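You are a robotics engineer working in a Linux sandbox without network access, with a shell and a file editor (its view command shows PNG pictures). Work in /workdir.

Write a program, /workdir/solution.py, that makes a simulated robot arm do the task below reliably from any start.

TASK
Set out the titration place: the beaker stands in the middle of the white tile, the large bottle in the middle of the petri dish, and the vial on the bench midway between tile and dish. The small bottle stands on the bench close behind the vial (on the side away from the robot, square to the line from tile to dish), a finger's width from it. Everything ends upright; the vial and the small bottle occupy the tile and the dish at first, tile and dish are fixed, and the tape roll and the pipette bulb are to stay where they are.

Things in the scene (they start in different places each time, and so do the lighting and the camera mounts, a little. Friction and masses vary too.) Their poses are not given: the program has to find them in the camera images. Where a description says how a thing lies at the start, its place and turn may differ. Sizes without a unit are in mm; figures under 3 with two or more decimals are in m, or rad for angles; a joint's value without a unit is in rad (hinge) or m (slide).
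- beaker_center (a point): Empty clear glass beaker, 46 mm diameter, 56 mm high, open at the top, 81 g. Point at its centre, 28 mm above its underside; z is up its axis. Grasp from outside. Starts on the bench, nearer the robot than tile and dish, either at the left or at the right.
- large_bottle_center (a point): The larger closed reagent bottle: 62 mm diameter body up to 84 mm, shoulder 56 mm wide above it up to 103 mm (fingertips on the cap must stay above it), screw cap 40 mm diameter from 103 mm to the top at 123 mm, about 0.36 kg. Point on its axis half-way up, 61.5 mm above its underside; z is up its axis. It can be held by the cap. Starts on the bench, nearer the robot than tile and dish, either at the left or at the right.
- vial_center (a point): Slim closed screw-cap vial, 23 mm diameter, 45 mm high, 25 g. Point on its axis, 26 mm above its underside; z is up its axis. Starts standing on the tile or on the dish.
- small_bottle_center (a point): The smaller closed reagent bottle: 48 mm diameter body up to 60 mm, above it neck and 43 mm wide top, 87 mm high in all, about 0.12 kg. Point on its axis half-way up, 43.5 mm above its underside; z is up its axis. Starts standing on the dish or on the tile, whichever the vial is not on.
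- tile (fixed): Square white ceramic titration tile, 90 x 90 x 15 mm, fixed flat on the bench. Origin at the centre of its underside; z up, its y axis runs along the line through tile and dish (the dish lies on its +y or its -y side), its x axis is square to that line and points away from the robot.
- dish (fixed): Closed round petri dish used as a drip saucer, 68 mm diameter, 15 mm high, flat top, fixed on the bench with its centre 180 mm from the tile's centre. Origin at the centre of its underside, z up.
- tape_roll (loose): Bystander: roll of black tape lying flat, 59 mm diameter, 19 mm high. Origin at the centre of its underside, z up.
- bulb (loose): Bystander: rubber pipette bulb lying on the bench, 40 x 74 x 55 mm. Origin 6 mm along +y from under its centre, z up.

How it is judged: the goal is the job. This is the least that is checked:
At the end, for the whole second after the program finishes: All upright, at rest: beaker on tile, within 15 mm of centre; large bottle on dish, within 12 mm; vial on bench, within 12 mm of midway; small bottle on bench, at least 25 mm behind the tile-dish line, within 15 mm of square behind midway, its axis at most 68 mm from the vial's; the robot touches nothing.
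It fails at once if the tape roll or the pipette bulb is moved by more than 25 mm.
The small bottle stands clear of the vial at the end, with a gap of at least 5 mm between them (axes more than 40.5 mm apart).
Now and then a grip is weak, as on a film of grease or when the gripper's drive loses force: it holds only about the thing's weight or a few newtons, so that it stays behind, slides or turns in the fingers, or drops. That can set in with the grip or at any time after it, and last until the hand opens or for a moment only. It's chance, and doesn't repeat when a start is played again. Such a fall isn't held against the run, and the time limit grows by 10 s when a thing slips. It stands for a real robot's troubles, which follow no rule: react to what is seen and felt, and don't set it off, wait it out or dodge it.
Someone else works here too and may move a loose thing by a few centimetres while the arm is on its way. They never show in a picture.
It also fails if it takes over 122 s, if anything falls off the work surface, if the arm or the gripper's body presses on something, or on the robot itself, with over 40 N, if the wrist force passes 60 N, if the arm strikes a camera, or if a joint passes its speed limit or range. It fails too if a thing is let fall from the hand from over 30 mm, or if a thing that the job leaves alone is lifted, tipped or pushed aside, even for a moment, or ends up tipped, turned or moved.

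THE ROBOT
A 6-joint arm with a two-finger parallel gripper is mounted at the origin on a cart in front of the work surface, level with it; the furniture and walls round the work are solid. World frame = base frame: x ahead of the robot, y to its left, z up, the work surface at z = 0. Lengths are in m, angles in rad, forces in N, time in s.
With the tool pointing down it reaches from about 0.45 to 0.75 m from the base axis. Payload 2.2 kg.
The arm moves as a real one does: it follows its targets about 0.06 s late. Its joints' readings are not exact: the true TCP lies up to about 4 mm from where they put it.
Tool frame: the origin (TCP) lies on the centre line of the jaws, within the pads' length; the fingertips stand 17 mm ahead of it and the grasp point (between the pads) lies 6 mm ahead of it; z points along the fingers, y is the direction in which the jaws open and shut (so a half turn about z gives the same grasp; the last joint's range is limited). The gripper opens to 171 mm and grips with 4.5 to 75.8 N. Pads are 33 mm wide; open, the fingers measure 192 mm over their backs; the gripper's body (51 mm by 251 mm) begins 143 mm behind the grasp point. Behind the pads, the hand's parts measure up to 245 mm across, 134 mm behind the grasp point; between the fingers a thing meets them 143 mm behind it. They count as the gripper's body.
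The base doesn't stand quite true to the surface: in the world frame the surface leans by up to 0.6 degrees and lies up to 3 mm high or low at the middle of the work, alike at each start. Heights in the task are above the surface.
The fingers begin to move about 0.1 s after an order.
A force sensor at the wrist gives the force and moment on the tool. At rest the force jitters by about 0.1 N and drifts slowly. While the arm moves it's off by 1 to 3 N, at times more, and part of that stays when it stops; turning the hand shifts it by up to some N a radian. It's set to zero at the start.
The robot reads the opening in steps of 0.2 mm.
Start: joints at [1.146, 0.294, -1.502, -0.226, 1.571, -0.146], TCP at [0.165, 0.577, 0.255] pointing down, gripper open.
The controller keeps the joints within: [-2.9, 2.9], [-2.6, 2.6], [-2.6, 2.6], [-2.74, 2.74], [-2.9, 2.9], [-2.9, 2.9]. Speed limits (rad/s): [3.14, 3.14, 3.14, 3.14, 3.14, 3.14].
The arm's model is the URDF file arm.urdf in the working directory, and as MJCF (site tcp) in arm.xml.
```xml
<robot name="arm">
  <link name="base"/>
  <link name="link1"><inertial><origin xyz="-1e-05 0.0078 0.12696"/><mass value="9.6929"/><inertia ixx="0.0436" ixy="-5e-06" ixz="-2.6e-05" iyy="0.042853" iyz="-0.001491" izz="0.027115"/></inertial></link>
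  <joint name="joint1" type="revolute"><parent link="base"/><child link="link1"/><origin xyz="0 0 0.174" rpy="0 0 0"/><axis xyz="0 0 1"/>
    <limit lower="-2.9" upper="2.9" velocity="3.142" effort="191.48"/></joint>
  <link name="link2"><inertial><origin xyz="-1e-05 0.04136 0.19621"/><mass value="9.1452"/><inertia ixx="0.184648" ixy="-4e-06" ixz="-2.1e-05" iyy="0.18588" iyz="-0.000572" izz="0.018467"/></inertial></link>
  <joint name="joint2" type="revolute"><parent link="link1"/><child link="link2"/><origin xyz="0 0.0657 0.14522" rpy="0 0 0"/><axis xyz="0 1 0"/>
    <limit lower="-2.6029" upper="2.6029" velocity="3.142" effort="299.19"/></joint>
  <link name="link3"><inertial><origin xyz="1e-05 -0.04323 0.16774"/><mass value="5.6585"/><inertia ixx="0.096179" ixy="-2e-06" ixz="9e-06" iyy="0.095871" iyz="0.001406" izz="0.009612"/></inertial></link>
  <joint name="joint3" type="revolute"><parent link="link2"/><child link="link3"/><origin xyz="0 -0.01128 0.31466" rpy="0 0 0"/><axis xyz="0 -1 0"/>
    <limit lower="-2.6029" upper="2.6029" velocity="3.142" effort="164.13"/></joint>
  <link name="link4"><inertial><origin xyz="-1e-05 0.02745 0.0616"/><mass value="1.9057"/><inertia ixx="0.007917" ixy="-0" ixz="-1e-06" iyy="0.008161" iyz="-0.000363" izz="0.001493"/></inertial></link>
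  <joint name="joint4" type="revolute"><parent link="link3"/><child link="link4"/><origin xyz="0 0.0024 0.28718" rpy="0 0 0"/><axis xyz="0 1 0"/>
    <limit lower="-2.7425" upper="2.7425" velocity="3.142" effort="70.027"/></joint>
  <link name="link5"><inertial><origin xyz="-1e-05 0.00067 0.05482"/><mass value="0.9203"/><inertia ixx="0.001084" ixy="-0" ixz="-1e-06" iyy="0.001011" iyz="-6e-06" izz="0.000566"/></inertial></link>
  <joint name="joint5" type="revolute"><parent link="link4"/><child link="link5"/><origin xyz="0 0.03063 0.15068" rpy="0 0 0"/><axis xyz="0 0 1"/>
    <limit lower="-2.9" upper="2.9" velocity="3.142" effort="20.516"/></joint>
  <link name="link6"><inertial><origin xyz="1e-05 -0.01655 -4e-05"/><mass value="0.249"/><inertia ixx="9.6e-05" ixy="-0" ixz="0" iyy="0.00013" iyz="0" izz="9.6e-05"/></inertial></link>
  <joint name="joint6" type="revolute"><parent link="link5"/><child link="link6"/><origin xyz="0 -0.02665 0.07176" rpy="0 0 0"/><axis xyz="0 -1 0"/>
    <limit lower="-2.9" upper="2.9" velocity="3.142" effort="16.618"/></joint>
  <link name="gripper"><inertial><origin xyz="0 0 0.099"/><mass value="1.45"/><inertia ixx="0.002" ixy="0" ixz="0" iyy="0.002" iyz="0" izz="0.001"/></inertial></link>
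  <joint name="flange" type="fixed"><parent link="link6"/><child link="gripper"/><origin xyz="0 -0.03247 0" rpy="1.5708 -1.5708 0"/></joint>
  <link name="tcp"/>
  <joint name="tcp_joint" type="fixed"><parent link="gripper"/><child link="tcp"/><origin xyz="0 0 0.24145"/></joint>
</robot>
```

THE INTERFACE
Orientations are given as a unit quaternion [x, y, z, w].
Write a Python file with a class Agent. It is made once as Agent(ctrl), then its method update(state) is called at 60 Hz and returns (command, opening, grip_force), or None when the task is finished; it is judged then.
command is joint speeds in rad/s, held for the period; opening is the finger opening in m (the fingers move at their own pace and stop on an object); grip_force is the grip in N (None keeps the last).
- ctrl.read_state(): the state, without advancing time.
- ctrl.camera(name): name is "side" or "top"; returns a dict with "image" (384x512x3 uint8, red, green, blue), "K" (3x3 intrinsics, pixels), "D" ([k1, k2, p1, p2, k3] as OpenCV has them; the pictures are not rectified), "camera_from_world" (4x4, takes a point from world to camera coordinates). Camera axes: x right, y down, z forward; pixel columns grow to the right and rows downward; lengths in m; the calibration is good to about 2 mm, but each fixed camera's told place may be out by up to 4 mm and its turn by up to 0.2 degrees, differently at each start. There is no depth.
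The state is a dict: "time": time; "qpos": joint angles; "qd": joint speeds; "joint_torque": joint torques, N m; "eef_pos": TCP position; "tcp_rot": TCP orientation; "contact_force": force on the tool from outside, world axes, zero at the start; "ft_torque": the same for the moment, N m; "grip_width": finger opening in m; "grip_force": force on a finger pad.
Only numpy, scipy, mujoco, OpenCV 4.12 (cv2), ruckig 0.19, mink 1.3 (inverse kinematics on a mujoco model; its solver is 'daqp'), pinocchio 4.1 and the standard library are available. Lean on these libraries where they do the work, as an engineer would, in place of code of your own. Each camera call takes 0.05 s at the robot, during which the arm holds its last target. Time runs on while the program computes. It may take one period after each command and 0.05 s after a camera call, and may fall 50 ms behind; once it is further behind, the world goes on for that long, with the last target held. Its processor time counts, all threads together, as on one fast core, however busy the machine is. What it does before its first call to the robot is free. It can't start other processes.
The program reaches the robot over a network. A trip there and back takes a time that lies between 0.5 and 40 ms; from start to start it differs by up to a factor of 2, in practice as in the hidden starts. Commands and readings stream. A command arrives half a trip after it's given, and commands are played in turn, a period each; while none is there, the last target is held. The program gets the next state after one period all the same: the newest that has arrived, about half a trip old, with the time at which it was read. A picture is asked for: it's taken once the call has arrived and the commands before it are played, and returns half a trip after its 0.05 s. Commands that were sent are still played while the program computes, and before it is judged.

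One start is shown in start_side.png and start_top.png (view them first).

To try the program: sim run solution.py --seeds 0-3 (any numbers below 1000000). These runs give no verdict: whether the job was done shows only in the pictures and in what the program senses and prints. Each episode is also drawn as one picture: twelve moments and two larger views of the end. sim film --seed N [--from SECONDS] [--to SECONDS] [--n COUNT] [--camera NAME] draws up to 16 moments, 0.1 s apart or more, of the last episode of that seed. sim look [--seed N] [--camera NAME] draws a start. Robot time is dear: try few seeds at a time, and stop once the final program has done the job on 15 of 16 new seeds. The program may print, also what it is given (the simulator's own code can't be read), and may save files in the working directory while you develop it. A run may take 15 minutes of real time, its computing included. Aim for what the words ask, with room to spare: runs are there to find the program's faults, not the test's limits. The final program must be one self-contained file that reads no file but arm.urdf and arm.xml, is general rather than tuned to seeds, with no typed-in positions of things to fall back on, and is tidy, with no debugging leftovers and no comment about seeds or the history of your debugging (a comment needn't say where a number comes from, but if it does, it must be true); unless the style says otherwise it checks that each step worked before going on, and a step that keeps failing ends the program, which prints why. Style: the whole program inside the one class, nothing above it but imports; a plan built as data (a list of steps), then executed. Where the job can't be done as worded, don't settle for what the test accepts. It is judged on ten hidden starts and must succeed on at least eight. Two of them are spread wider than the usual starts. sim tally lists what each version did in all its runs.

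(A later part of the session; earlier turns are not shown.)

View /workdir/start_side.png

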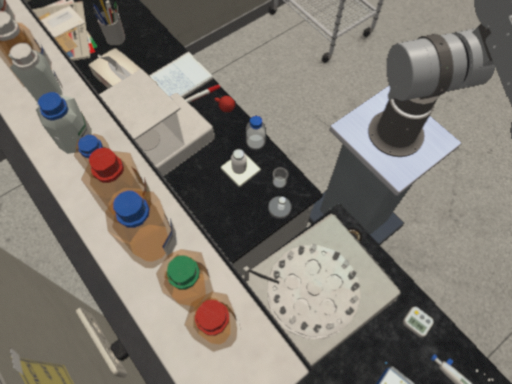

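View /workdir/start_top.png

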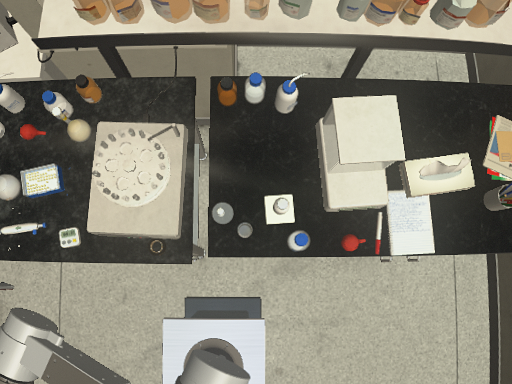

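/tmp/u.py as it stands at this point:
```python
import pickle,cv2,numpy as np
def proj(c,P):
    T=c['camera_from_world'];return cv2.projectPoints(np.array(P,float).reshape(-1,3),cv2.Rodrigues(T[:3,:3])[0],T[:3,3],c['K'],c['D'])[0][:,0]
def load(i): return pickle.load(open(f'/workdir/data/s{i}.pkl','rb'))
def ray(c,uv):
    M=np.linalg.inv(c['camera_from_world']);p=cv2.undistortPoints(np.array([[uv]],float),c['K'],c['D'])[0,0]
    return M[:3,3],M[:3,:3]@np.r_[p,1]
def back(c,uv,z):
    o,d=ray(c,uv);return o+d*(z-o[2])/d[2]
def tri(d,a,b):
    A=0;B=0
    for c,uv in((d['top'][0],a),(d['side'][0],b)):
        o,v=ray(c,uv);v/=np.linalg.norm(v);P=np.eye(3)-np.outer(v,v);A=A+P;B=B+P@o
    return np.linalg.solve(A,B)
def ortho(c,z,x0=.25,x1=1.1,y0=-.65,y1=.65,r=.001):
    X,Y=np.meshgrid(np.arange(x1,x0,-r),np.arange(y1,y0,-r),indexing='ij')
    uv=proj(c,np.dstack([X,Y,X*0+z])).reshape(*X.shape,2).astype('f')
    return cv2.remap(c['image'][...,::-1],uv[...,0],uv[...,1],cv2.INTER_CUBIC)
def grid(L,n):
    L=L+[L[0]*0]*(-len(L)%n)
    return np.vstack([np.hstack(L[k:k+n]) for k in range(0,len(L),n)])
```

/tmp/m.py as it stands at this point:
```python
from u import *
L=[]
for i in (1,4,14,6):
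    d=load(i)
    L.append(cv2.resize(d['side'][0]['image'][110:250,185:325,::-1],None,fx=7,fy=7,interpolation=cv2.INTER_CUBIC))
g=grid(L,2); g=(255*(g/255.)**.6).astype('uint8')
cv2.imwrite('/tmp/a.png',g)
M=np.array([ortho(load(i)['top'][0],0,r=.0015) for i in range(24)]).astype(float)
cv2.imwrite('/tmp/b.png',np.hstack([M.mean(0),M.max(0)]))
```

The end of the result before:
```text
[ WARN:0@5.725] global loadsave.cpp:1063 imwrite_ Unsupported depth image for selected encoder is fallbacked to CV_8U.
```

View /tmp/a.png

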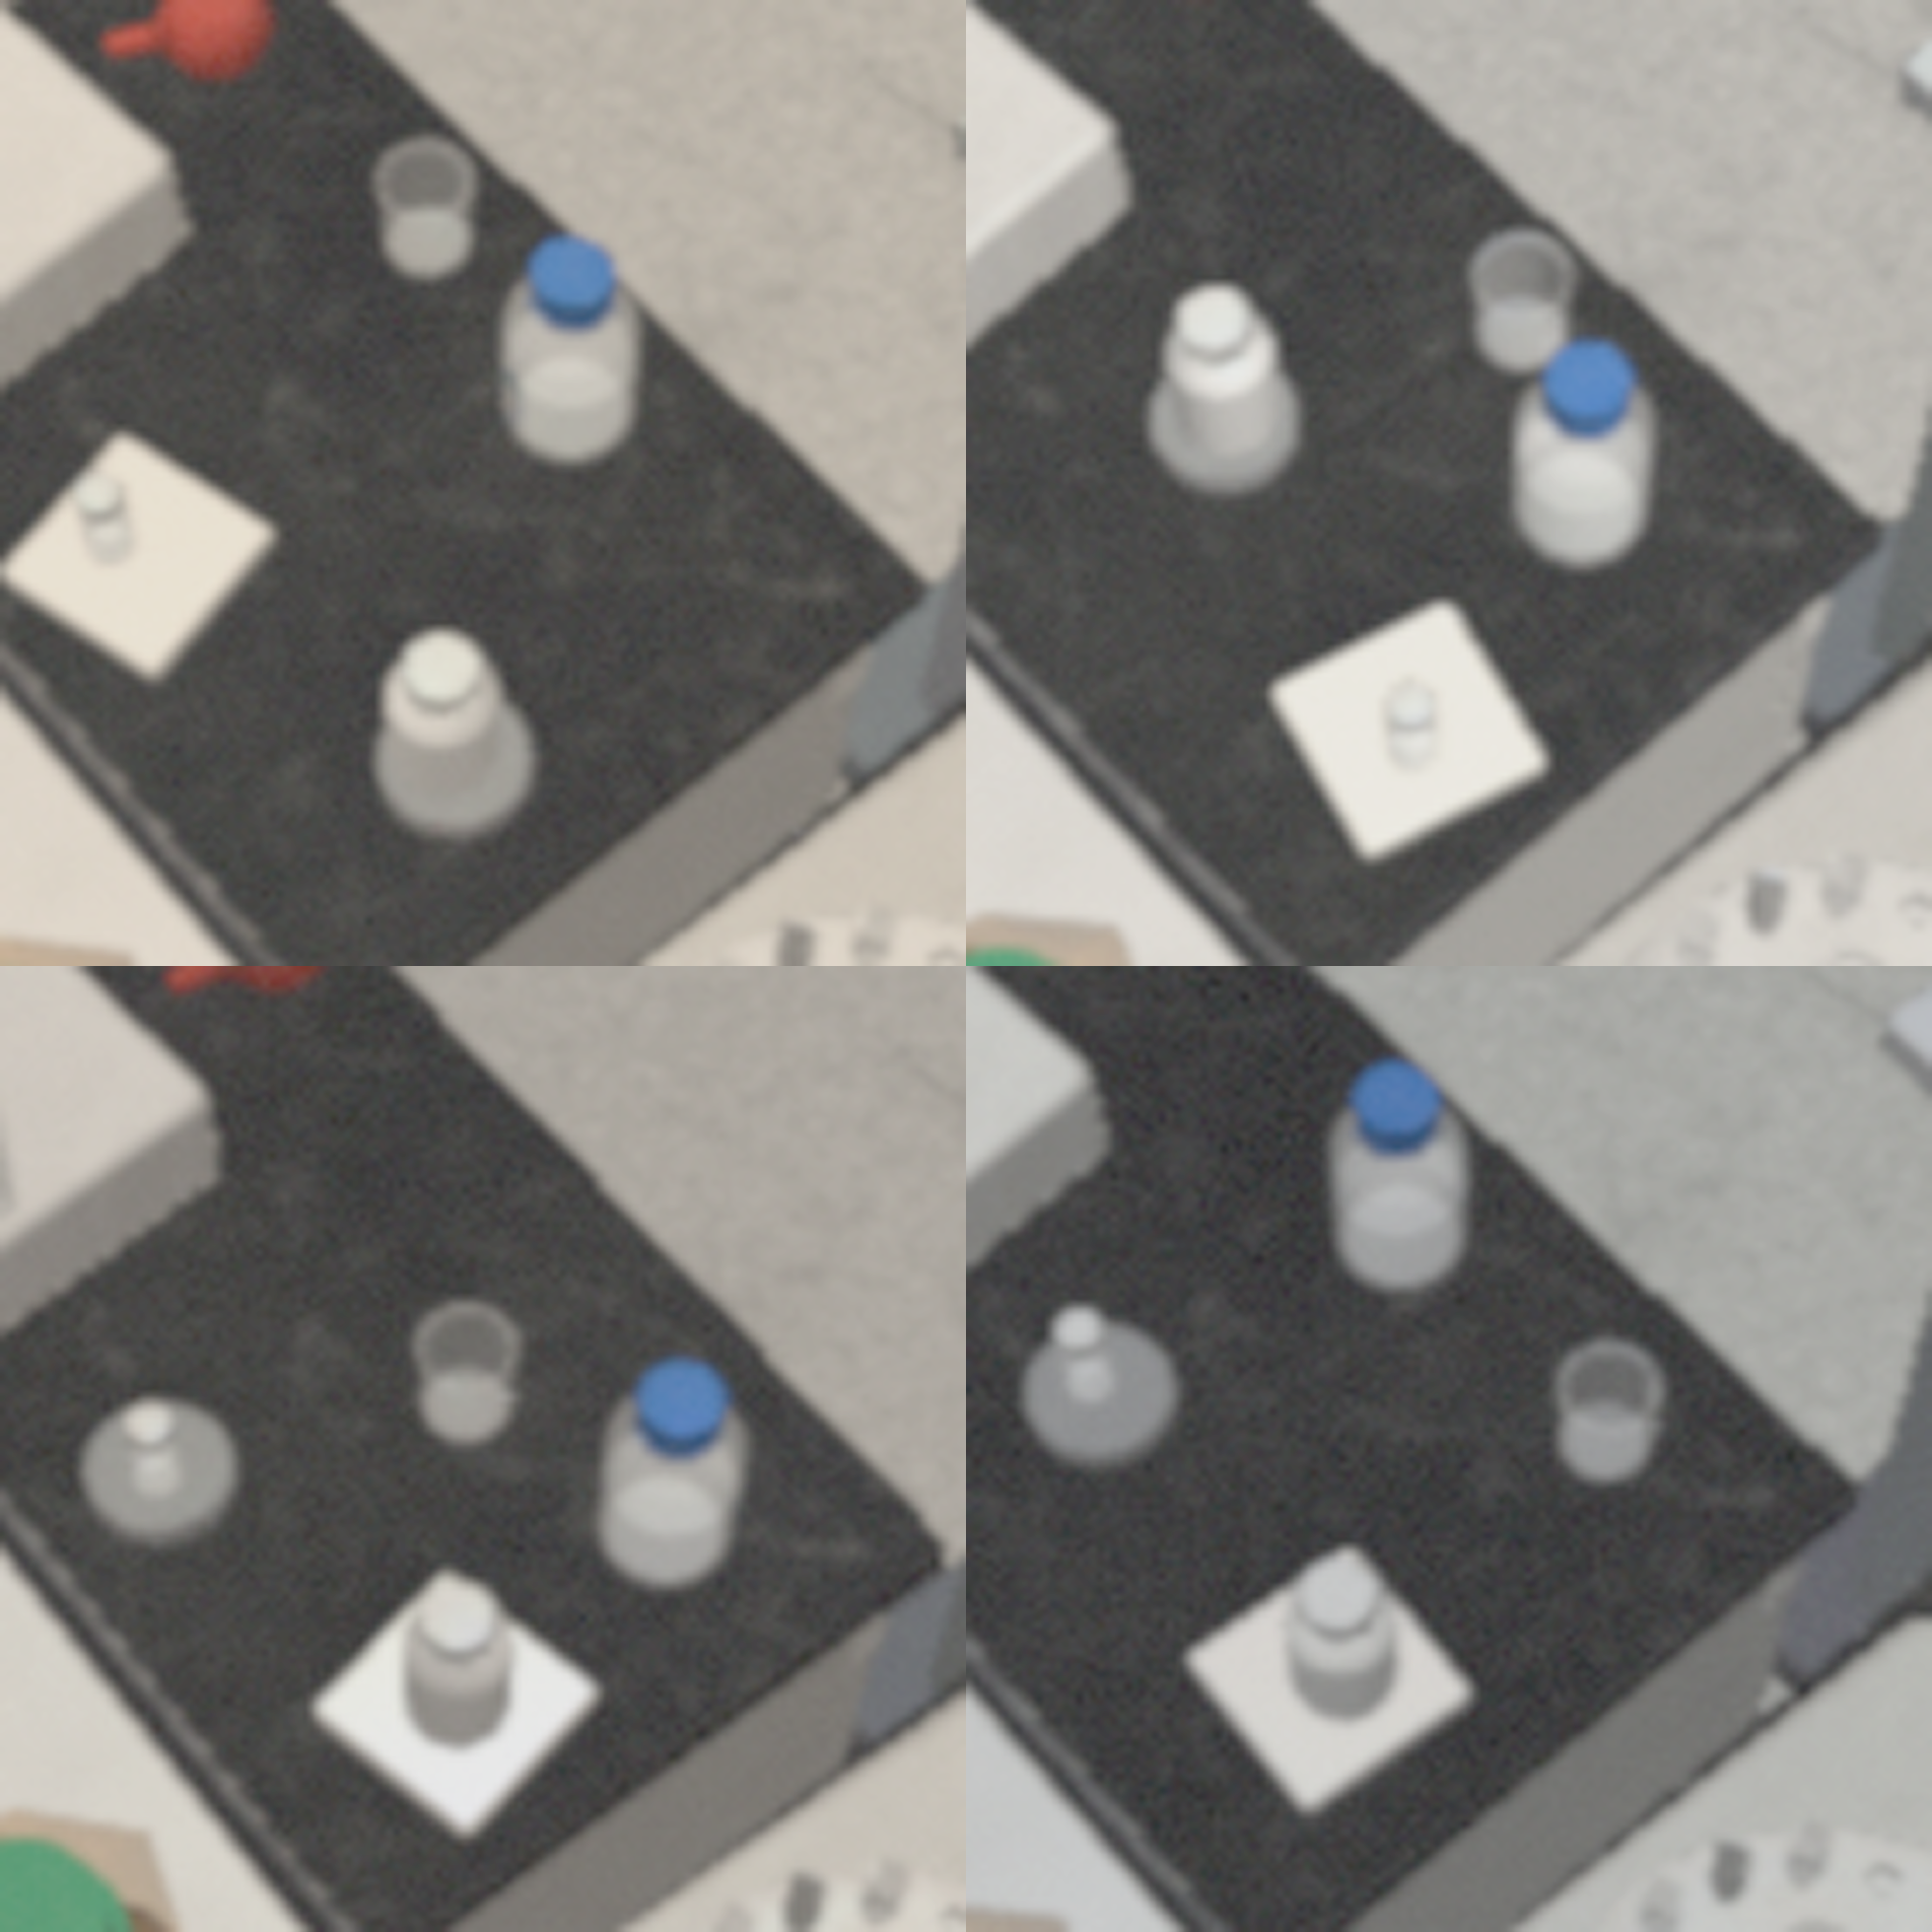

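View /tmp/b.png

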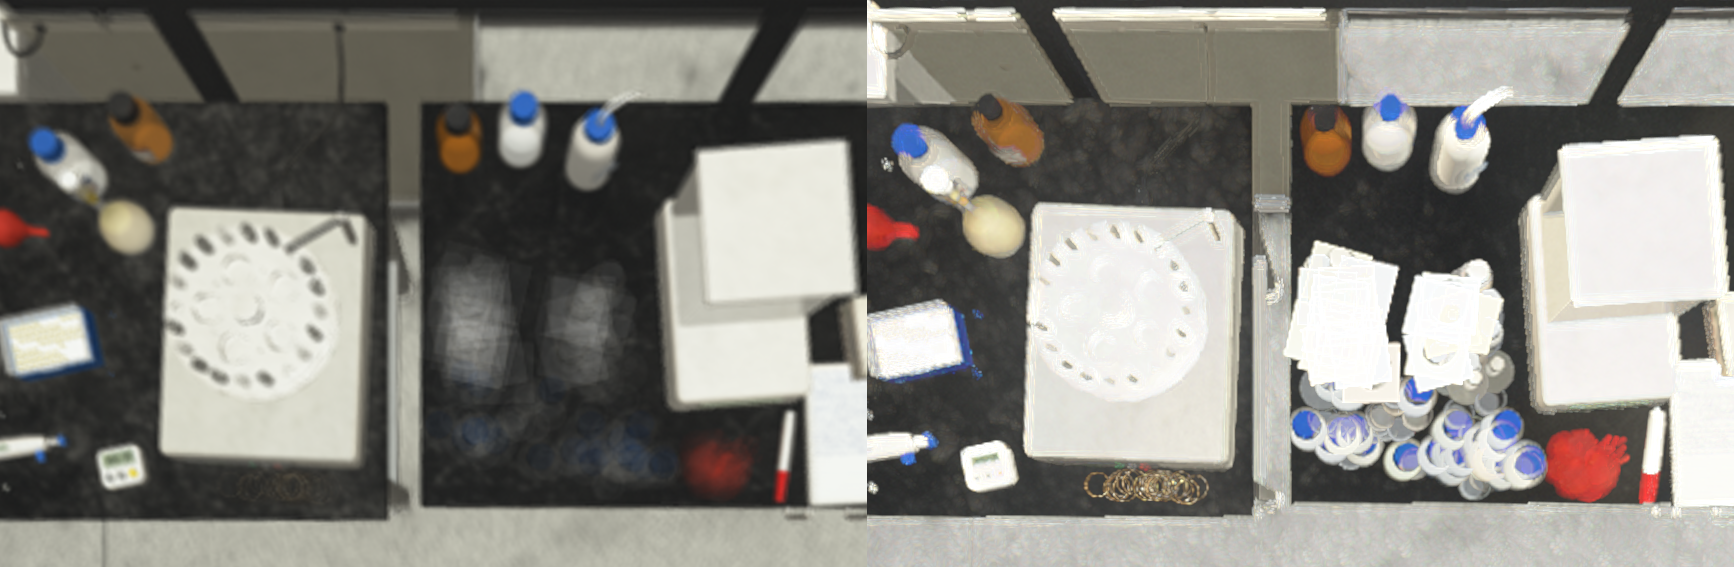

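```bash
cd /workdir; cat > /tmp/v.py <<'E'
from u import *
import time
from scipy.optimize import minimize
cv2.setNumThreads(1)
def view(c):
    im=cv2.resize(c['image'].astype('f'),None,fx=2,fy=2,interpolation=cv2.INTER_CUBIC)
    im=cv2.GaussianBlur(im,(0,0),0.8)
    gx=cv2.Sobel(im,-1,1,0,scale=.25);gy=cv2.Sobel(im,-1,0,1,scale=.25)
    m=lambda a:cv2.transform(a,np.ones((1,3))/3)
    xx,yy,xy=m(gx*gx),m(gy*gy),m(gx*gy)
    g=np.sqrt(xx+yy)+1e-3
    s=1/(g*(cv2.dilate(g,np.ones((5,5)))+4))
    c=dict(c);c['E']=cv2.merge([(xx-yy)*s,2*xy*s]);c['eye']=np.linalg.inv(c['camera_from_world'])[:3,3]
    return c
def project(c,P):
    T=c['camera_from_world'].astype('f');p=P.astype('f')@T[:3,:3].T+T[:3,3]
    x=p[...,0]/p[...,2];y=p[...,1]/p[...,2];r=x*x+y*y;k=1+r*float(c['D'][0])
    K=c['K'].astype('f');return K[0,0]*x*k+K[0,2],K[1,1]*y*k+K[1,2]
def outline(arcs,walls):
    P=[];T=[]
    for r,z,a0,a1 in arcs:
        n=max(3,int(np.radians(a1-a0)*r/3.5));a=np.radians(a0+(np.arange(n)+.5)/n*(a1-a0))
        P+=[np.c_[r*np.cos(a),r*np.sin(a),a*0+z]];T+=[np.c_[-np.sin(a),np.cos(a),a*0]]
    for r,z0,z1 in walls:
        z=np.arange(z0+5,z1,10.)
        for s in(-r,r): P+=[np.c_[z*0,z*0+s,z]];T+=[np.c_[z*0,z*0,z*0+1]]
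    return np.vstack(P)/1000,np.vstack(T)/1000
def square(h=45):
    s=np.linspace(-40,40,12);P=[];T=[]
    for a in(-h,h): P+=[np.c_[s,s*0+a,s*0+15],np.c_[s*0+a,s,s*0+15]];T+=[np.c_[s*0+1,s*0,s*0],np.c_[s*0,s*0+1,s*0]]
    return np.vstack(P)/1000,np.vstack(T)/1000
def score(c,o,pos,yaw=None,each=False):
    pos=np.atleast_2d(pos)
    if yaw is None: yaw=np.arctan2(c['eye'][1]-pos[:,1],c['eye'][0]-pos[:,0])
    yaw=yaw+pos[:,0]*0
    co,si=np.cos(yaw)[:,None],np.sin(yaw)[:,None]
    R=lambda p:np.stack([co*p[:,0]-si*p[:,1],si*p[:,0]+co*p[:,1],co*0+p[:,2]],-1)+pos[:,None]
    u,v=project(c,R(o[0]));u2,v2=project(c,R(o[0]+o[1]));du=u2-u;dv=v2-v
    E=cv2.remap(c['E'],2*u+.5,2*v+.5,cv2.INTER_LINEAR)
    s=(E[...,0]*(dv*dv-du*du)-2*E[...,1]*du*dv)/(du*du+dv*dv+1e-9)
    return s if each else s.mean(1)
SH={'dish':([(34,15,0,360)],[]),
'vial':([(10.5,45,0,360),(11,0,-90,90)],[(11,0,35)]),
'small':([(17.5,87,0,360),(24,0,-90,90)],[(24,0,60)]),
'large':([(20,123,0,360),(30,2,-90,90)],[(31,0,84)]),
'beaker':([(23,56,0,360),(20,0,0,360)],[(21,0,56)])}
def G(x0,x1,y0,y1,s,z):
    X,Y=np.meshgrid(np.arange(x0,x1,s),np.arange(y0,y1,s));return np.c_[X.ravel(),Y.ravel(),X.ravel()*0+z]
def refine(f,p,steps=(.001,.0003),n=5):
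    for s in steps:
        g=G(p[0]-n*s,p[0]+(n+.5)*s,p[1]-n*s,p[1]+(n+.5)*s,s,p[2]);v=f(g);p=g[v.argmax()]
    return p,v.max()
E
cat > /tmp/m.py <<'E'
from v import *
out={}
for i in range(24):
    d=load(i);t0=time.time();V=[view(d[n][0]) for n in('top','side')];t1=time.time()
    s=f'{i:2d} ';res={}
    g=G(.45,.78,-.3,.02,.004,0);best=max((score(V[0],square(),g,a).max(),a) for a in np.radians(np.arange(-40,45,8)))
    p=g[score(V[0],square(),g,best[1]).argmax()];R=[]
    for c in V:
        b=max(((*refine(lambda g:score(c,square(),g,a),p,n=8)[::-1],a) for a in best[1]+np.radians(np.arange(-6,6))),key=lambda t:t[0]);R.append(b[1])
        if c is V[0]:s+='tile %.2f '%b[0];res['yaw']=b[2]
    res['tile']=R;off=R[1]-R[0]
    for n in SH:
        o=outline(*SH[n]);g=G(.36,.78,-.38,.02,.003,.015 if n in('vial','small') else 0)
        v=(score(V[0],o,g)+score(V[1],o,g+off))/2;p=g[v.argmax()];sec=v[np.linalg.norm(g-p,axis=1)>.015].max()
        R=[refine(lambda g:score(c,o,g),p+k*off) for k,c in enumerate(V)];res[n]=[r[0] for r in R]
        s+='| %s %.2f/%.2f (%.2f %.2f) %s'%(n[:2],v.max(),sec,R[0][1],R[1][1],((R[1][0]-R[0][0]-off)[:2]*1000).round().astype(int))
    print(s,(off*1000).round(1)[:2],'%.1f'%(1000*np.linalg.norm(res['tile'][0]-res['dish'][0])));out[i]=res
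print(t1-t0,time.time()-t1);pickle.dump(out,open('/tmp/r.pkl','wb'))
E
python /tmp/m.py
```

```text
 0 tile 0.89 | di 0.77/0.49 (0.86 0.73) [1 0]| vi 0.52/0.34 (0.66 0.67) [-3 -3]| sm 0.43/0.39 (0.54 0.49) [-4 -3]| la 0.68/0.33 (0.70 0.66) [0 0]| be 0.59/0.30 (0.70 0.63) [ 0 -2] [-3.7  6.4] 179.9
 1 tile 0.88 | di 0.61/0.50 (0.76 0.60) [1 2]| vi 0.37/0.24 (0.39 0.43) [ 0 -1]| sm 0.45/0.44 (0.51 0.47) [-4  1]| la 0.64/0.42 (0.67 0.67) [-5  1]| be 0.59/0.42 (0.67 0.65) [-3 -3] [ 4.7 -5. ] 179.1
 2 tile 0.89 | di 0.75/0.44 (0.85 0.66) [0 0]| vi 0.44/0.24 (0.60 0.65) [-6 -4]| sm 0.50/0.38 (0.55 0.61) [-4 -2]| la 0.67/0.29 (0.68 0.74) [-2 -1]| be 0.62/0.34 (0.70 0.60) [-1 -3] [2.  2.9] 179.3
 3 tile 0.91 | di 0.56/0.42 (0.64 0.53) [-1 -1]| vi 0.36/0.27 (0.39 0.41) [-2 -2]| sm 0.46/0.39 (0.48 0.58) [-4 -2]| la 0.65/0.41 (0.66 0.74) [-2 -2]| be 0.60/0.32 (0.69 0.59) [-1 -1] [1.7 2.6] 180.2
 4 tile 0.88 | di 0.66/0.51 (0.84 0.59) [3 4]| vi 0.36/0.24 (0.43 0.43) [-7 -5]| sm 0.47/0.42 (0.45 0.53) [-2 -1]| la 0.62/0.38 (0.66 0.66) [-5 -2]| be 0.57/0.41 (0.70 0.60) [ 1 -2] [5.3 7. ] 179.8
 5 tile 0.89 | di 0.49/0.41 (0.62 0.42) [0 1]| vi 0.45/0.21 (0.47 0.59) [-5 -4]| sm 0.44/0.43 (0.46 0.49) [-6 -1]| la 0.62/0.40 (0.63 0.69) [-6 -3]| be 0.55/0.40 (0.65 0.62) [-2 -4] [ 7.  -4.6] 178.9
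 6 tile 0.90 | di 0.74/0.46 (0.86 0.64) [-1  1]| vi 0.46/0.31 (0.64 0.65) [-5 -3]| sm 0.51/0.43 (0.58 0.66) [-5 -3]| la 0.62/0.33 (0.65 0.70) [-5  3]| be 0.59/0.32 (0.68 0.59) [-2 -1] [4.7 5. ] 179.7
 7 tile 0.89 | di 0.75/0.43 (0.87 0.74) [-2 -1]| vi 0.44/0.34 (0.61 0.67) [-5 -2]| sm 0.43/0.40 (0.52 0.55) [-6 -3]| la 0.64/0.33 (0.68 0.71) [-3  1]| be 0.60/0.33 (0.68 0.60) [-2 -2] [2.9 4. ] 179.7
 8 tile 0.88 | di 0.52/0.45 (0.69 0.38) [-1  1]| vi 0.45/0.23 (0.49 0.53) [-3  1]| sm 0.45/0.39 (0.47 0.51) [-3 -2]| la 0.61/0.34 (0.66 0.63) [-4  1]| be 0.52/0.29 (0.67 0.51) [-2 -3] [1.4 1.3] 179.8
 9 tile 0.87 | di 0.66/0.46 (0.75 0.58) [0 2]| vi 0.45/0.23 (0.46 0.53) [-6 -4]| sm 0.43/0.40 (0.50 0.48) [5 2]| la 0.63/0.36 (0.66 0.69) [ 0 -2]| be 0.58/0.40 (0.67 0.62) [-1 -3] [-1.3  3.7] 180.5
10 tile 0.89 | di 0.73/0.48 (0.86 0.70) [-1 -1]| vi 0.50/0.26 (0.61 0.66) [-4 -3]| sm 0.54/0.40 (0.60 0.66) [-5 -1]| la 0.65/0.29 (0.69 0.69) [-3  0]| be 0.55/0.31 (0.68 0.59) [-2 -3] [1.6 5.3] 179.2
11 tile 0.87 | di 0.60/0.49 (0.70 0.57) [1 0]| vi 0.44/0.23 (0.45 0.52) [-4 -1]| sm 0.47/0.42 (0.56 0.53) [-5 -3]| la 0.64/0.37 (0.69 0.64) [-2 -2]| be 0.55/0.33 (0.70 0.60) [-2 -3] [ 4.  -0.7] 179.4
12 tile 0.88 | di 0.51/0.47 (0.60 0.45) [2 1]| vi 0.35/0.22 (0.40 0.35) [0 2]| sm 0.46/0.40 (0.46 0.53) [ 1 -2]| la 0.61/0.39 (0.67 0.59) [ 1 -4]| be 0.63/0.33 (0.65 0.64) [ 1 -2] [10.7  0.8] 179.0
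13 tile 0.88 | di 0.79/0.43 (0.86 0.81) [1 0]| vi 0.54/0.27 (0.64 0.67) [-4 -3]| sm 0.55/0.38 (0.60 0.68) [-4 -1]| la 0.63/0.36 (0.68 0.65) [-2  0]| be 0.58/0.29 (0.68 0.62) [-1 -2] [-9.3 -2.4] 179.9
14 tile 0.87 | di 0.77/0.47 (0.87 0.81) [-1  0]| vi 0.52/0.25 (0.66 0.64) [-5 -2]| sm 0.50/0.44 (0.58 0.70) [-6 -2]| la 0.66/0.34 (0.67 0.71) [-1 -1]| be 0.60/0.41 (0.69 0.61) [-2 -2] [ 6.6 -4.7] 179.9
15 tile 0.89 | di 0.61/0.46 (0.77 0.57) [-1  2]| vi 0.44/0.22 (0.44 0.53) [-4  0]| sm 0.47/0.43 (0.49 0.52) [2 0]| la 0.63/0.33 (0.68 0.67) [-3  2]| be 0.61/0.34 (0.69 0.62) [-2 -2] [1.6 2.8] 179.6
16 tile 0.89 | di 0.68/0.46 (0.86 0.68) [1 0]| vi 0.50/0.25 (0.62 0.66) [-3 -4]| sm 0.55/0.42 (0.57 0.63) [-3 -2]| la 0.66/0.31 (0.64 0.73) [ 1 -2]| be 0.56/0.35 (0.68 0.59) [ 2 -4] [8.4 3.7] 179.7
17 tile 0.90 | di 0.71/0.51 (0.86 0.64) [ 2 -1]| vi 0.50/0.28 (0.64 0.66) [-3 -4]| sm 0.50/0.42 (0.61 0.55) [-4 -3]| la 0.62/0.31 (0.66 0.65) [-2  1]| be 0.56/0.36 (0.66 0.62) [ 0 -3] [ 1.7 -4.4] 179.6
18 tile 0.89 | di 0.75/0.43 (0.88 0.66) [1 1]| vi 0.51/0.31 (0.68 0.65) [-4 -3]| sm 0.48/0.37 (0.58 0.62) [-6 -1]| la 0.63/0.36 (0.66 0.62) [-2  0]| be 0.60/0.30 (0.70 0.60) [-2 -1] [ 0.7 -0.6] 179.4
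19 tile 0.91 | di 0.74/0.53 (0.86 0.69) [-1 -1]| vi 0.50/0.37 (0.69 0.62) [-5 -3]| sm 0.52/0.40 (0.55 0.66) [-4 -2]| la 0.68/0.32 (0.72 0.71) [ 0 -2]| be 0.53/0.42 (0.62 0.59) [-1 -4] [7.3 2. ] 179.7
20 tile 0.84 | di 0.70/0.47 (0.86 0.59) [0 0]| vi 0.38/0.20 (0.42 0.48) [-1 -4]| sm 0.48/0.43 (0.50 0.49) [ 1 -1]| la 0.60/0.35 (0.67 0.65) [-4  1]| be 0.56/0.34 (0.67 0.57) [-1 -2] [ 5.6 -2.7] 178.9
21 tile 0.88 | di 0.53/0.47 (0.61 0.55) [2 2]| vi 0.40/0.24 (0.48 0.46) [-2  0]| sm 0.47/0.39 (0.48 0.50) [-3 -1]| la 0.65/0.36 (0.66 0.73) [-3 -2]| be 0.61/0.43 (0.64 0.64) [ 0 -3] [-4.7 -2.3] 179.8
22 tile 0.91 | di 0.79/0.47 (0.86 0.79) [0 0]| vi 0.46/0.24 (0.61 0.64) [-5 -2]| sm 0.48/0.43 (0.52 0.63) [-6 -3]| la 0.63/0.32 (0.65 0.69) [ 0 -2]| be 0.55/0.35 (0.64 0.59) [-2 -3] [1.3 5.3] 180.0
23 tile 0.89 | di 0.57/0.50 (0.69 0.57) [3 3]| vi 0.33/0.27 (0.37 0.36) [-7 -4]| sm 0.46/0.38 (0.48 0.59) [-3 -4]| la 0.64/0.40 (0.71 0.63) [-1 -4]| be 0.55/0.33 (0.65 0.63) [-2 -3] [-0.1  5. ] 179.7
0.044846534729003906 1.8154428005218506
```

```bash
cd /workdir; cat > /tmp/m.py <<'E'
from v import *
out=pickle.load(open('/tmp/r.pkl','rb'))
VV=[[view(load(i)[n][0]) for n in('top','side')] for i in range(24)]
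def tri2(V,ps):
    A=0;B=0
    for c,p in zip(V,ps):
        o=c['eye'];v=p-o;v/=np.linalg.norm(v);P=np.eye(3)-np.outer(v,v);A=A+P;B=B+P@o
    return np.linalg.solve(A,B)
zt=np.array([tri2(VV[i],out[i]['tile'])[2]+.015 for i in range(24)]);print('tile z',zt.mean(),zt.std())
print('tile half',[(h,round(np.mean([score(VV[i][0],square(h),out[i]['tile'][0],out[i]['yaw'])[0] for i in range(24)]),2)) for h in(44,44.5,45,45.5,46)])
for n,z,rs in(('dish',15,(33,34,35)),('vial',45,(8,9,10,11,12)),('small',87,(14,15,16,17,18)),('large',123,(18,19,20,21)),('beaker',56,(21,22,23,24,25)),('beaker',0,(18,19,20,21))):
  for r in rs:
    Z=[];S=[]
    for i in range(24):
        R=[refine(lambda g:score(c,outline([(r,z,0,360)],[]),g),out[i][n][k],n=4) for k,c in enumerate(VV[i])]
        Z.append(tri2(VV[i],[a[0]+[0,0,z/1000] for a in R])[2]-zt[i]);S.append([a[1] for a in R])
    print(n,r,z,'z above tile %.1f +- %.1f'%(np.median(Z)*1000,np.std(Z)*1000),np.mean(S,0).round(2))
# mean elevation views
rows=[]
for k in(0,1):
  L=[]
  for n in('vial','small','large','beaker'):
   for sel in ((0,1) if n in('vial','small') else (0,)):
    A=[]
    for i in range(24):
        p=out[i][n][k];c=VV[i][k]
        if n in('vial','small') and (np.linalg.norm(p-out[i]['tile'][k])<.07)!=sel: continue
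        e=c['eye']-p;e[2]=0;e/=np.linalg.norm(e);t=np.array([-e[1],e[0],0])
        a,b=np.meshgrid(np.arange(-40,40,.25)/1000,np.arange(175,-65,-.25)/1000)
        if k: P=p+a[...,None]*t+b[...,None]*[0,0,1]
        else: P=p+a[...,None]*t-(b[...,None]*.5-.02)*e
        u,v=project(c,P);A.append(cv2.remap(c['image'][...,::-1],u,v,cv2.INTER_CUBIC))
    m=np.mean(A,0).astype('uint8')
    if k:
      for z in range(0,140,20): cv2.line(m,(150,(175-z)*4),(170,(175-z)*4),(0,0,255))
    L.append(m)
  rows.append(np.hstack(L))
cv2.imwrite('/tmp/a.png',np.vstack(rows))
E
python /tmp/m.py
```

View /tmp/a.png

```text
tile z 0.010275363611269244 0.006791496520147746
tile half [(44, np.float32(0.78)), (44.5, np.float32(0.85)), (45, np.float32(0.89)), (45.5, np.float32(0.88)), (46, np.float32(0.84))]
dish 33 15 z above tile -1.5 +- 2.7 [0.71 0.58]
dish 34 15 z above tile -0.6 +- 2.7 [0.79 0.62]
dish 35 15 z above tile 0.0 +- 2.6 [0.77 0.63]
vial 8 45 z above tile 53.9 +- 3.7 [0.49 0.54]
vial 9 45 z above tile 55.0 +- 3.7 [0.56 0.58]
vial 10 45 z above tile 54.4 +- 4.5 [0.58 0.6 ]
vial 11 45 z above tile 54.2 +- 5.8 [0.5  0.57]
vial 12 45 z above tile 49.4 +- 5.3 [0.48 0.54]
small 14 87 z above tile 88.3 +- 1.9 [0.54 0.67]
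small 15 87 z above tile 89.9 +- 2.2 [0.54 0.71]
small 16 87 z above tile 90.6 +- 3.2 [0.54 0.69]
small 17 87 z above tile 91.3 +- 3.5 [0.52 0.61]
small 18 87 z above tile 84.8 +- 5.7 [0.51 0.56]
large 18 123 z above tile 108.3 +- 1.8 [0.66 0.7 ]
large 19 123 z above tile 108.4 +- 1.8 [0.77 0.67]
large 20 123 z above tile 108.1 +- 2.4 [0.74 0.59]
large 21 123 z above tile 102.3 +- 5.3 [0.61 0.53]
beaker 21 56 z above tile 45.2 +- 3.0 [0.61 0.51]
beaker 22 56 z above tile 46.4 +- 2.5 [0.63 0.52]
beaker 23 56 z above tile 45.9 +- 2.1 [0.75 0.5 ]
beaker 24 56 z above tile 40.9 +- 2.6 [0.8  0.52]
beaker 25 56 z above tile 40.4 +- 1.9 [0.72 0.53]
beaker 18 0 z above tile -10.5 +- 2.2 [0.57 0.65]
beaker 19 0 z above tile -10.5 +- 1.9 [0.66 0.72]
beaker 20 0 z above tile -10.3 +- 1.7 [0.66 0.75]
beaker 21 0 z above tile -10.4 +- 2.3 [0.57 0.72]
```

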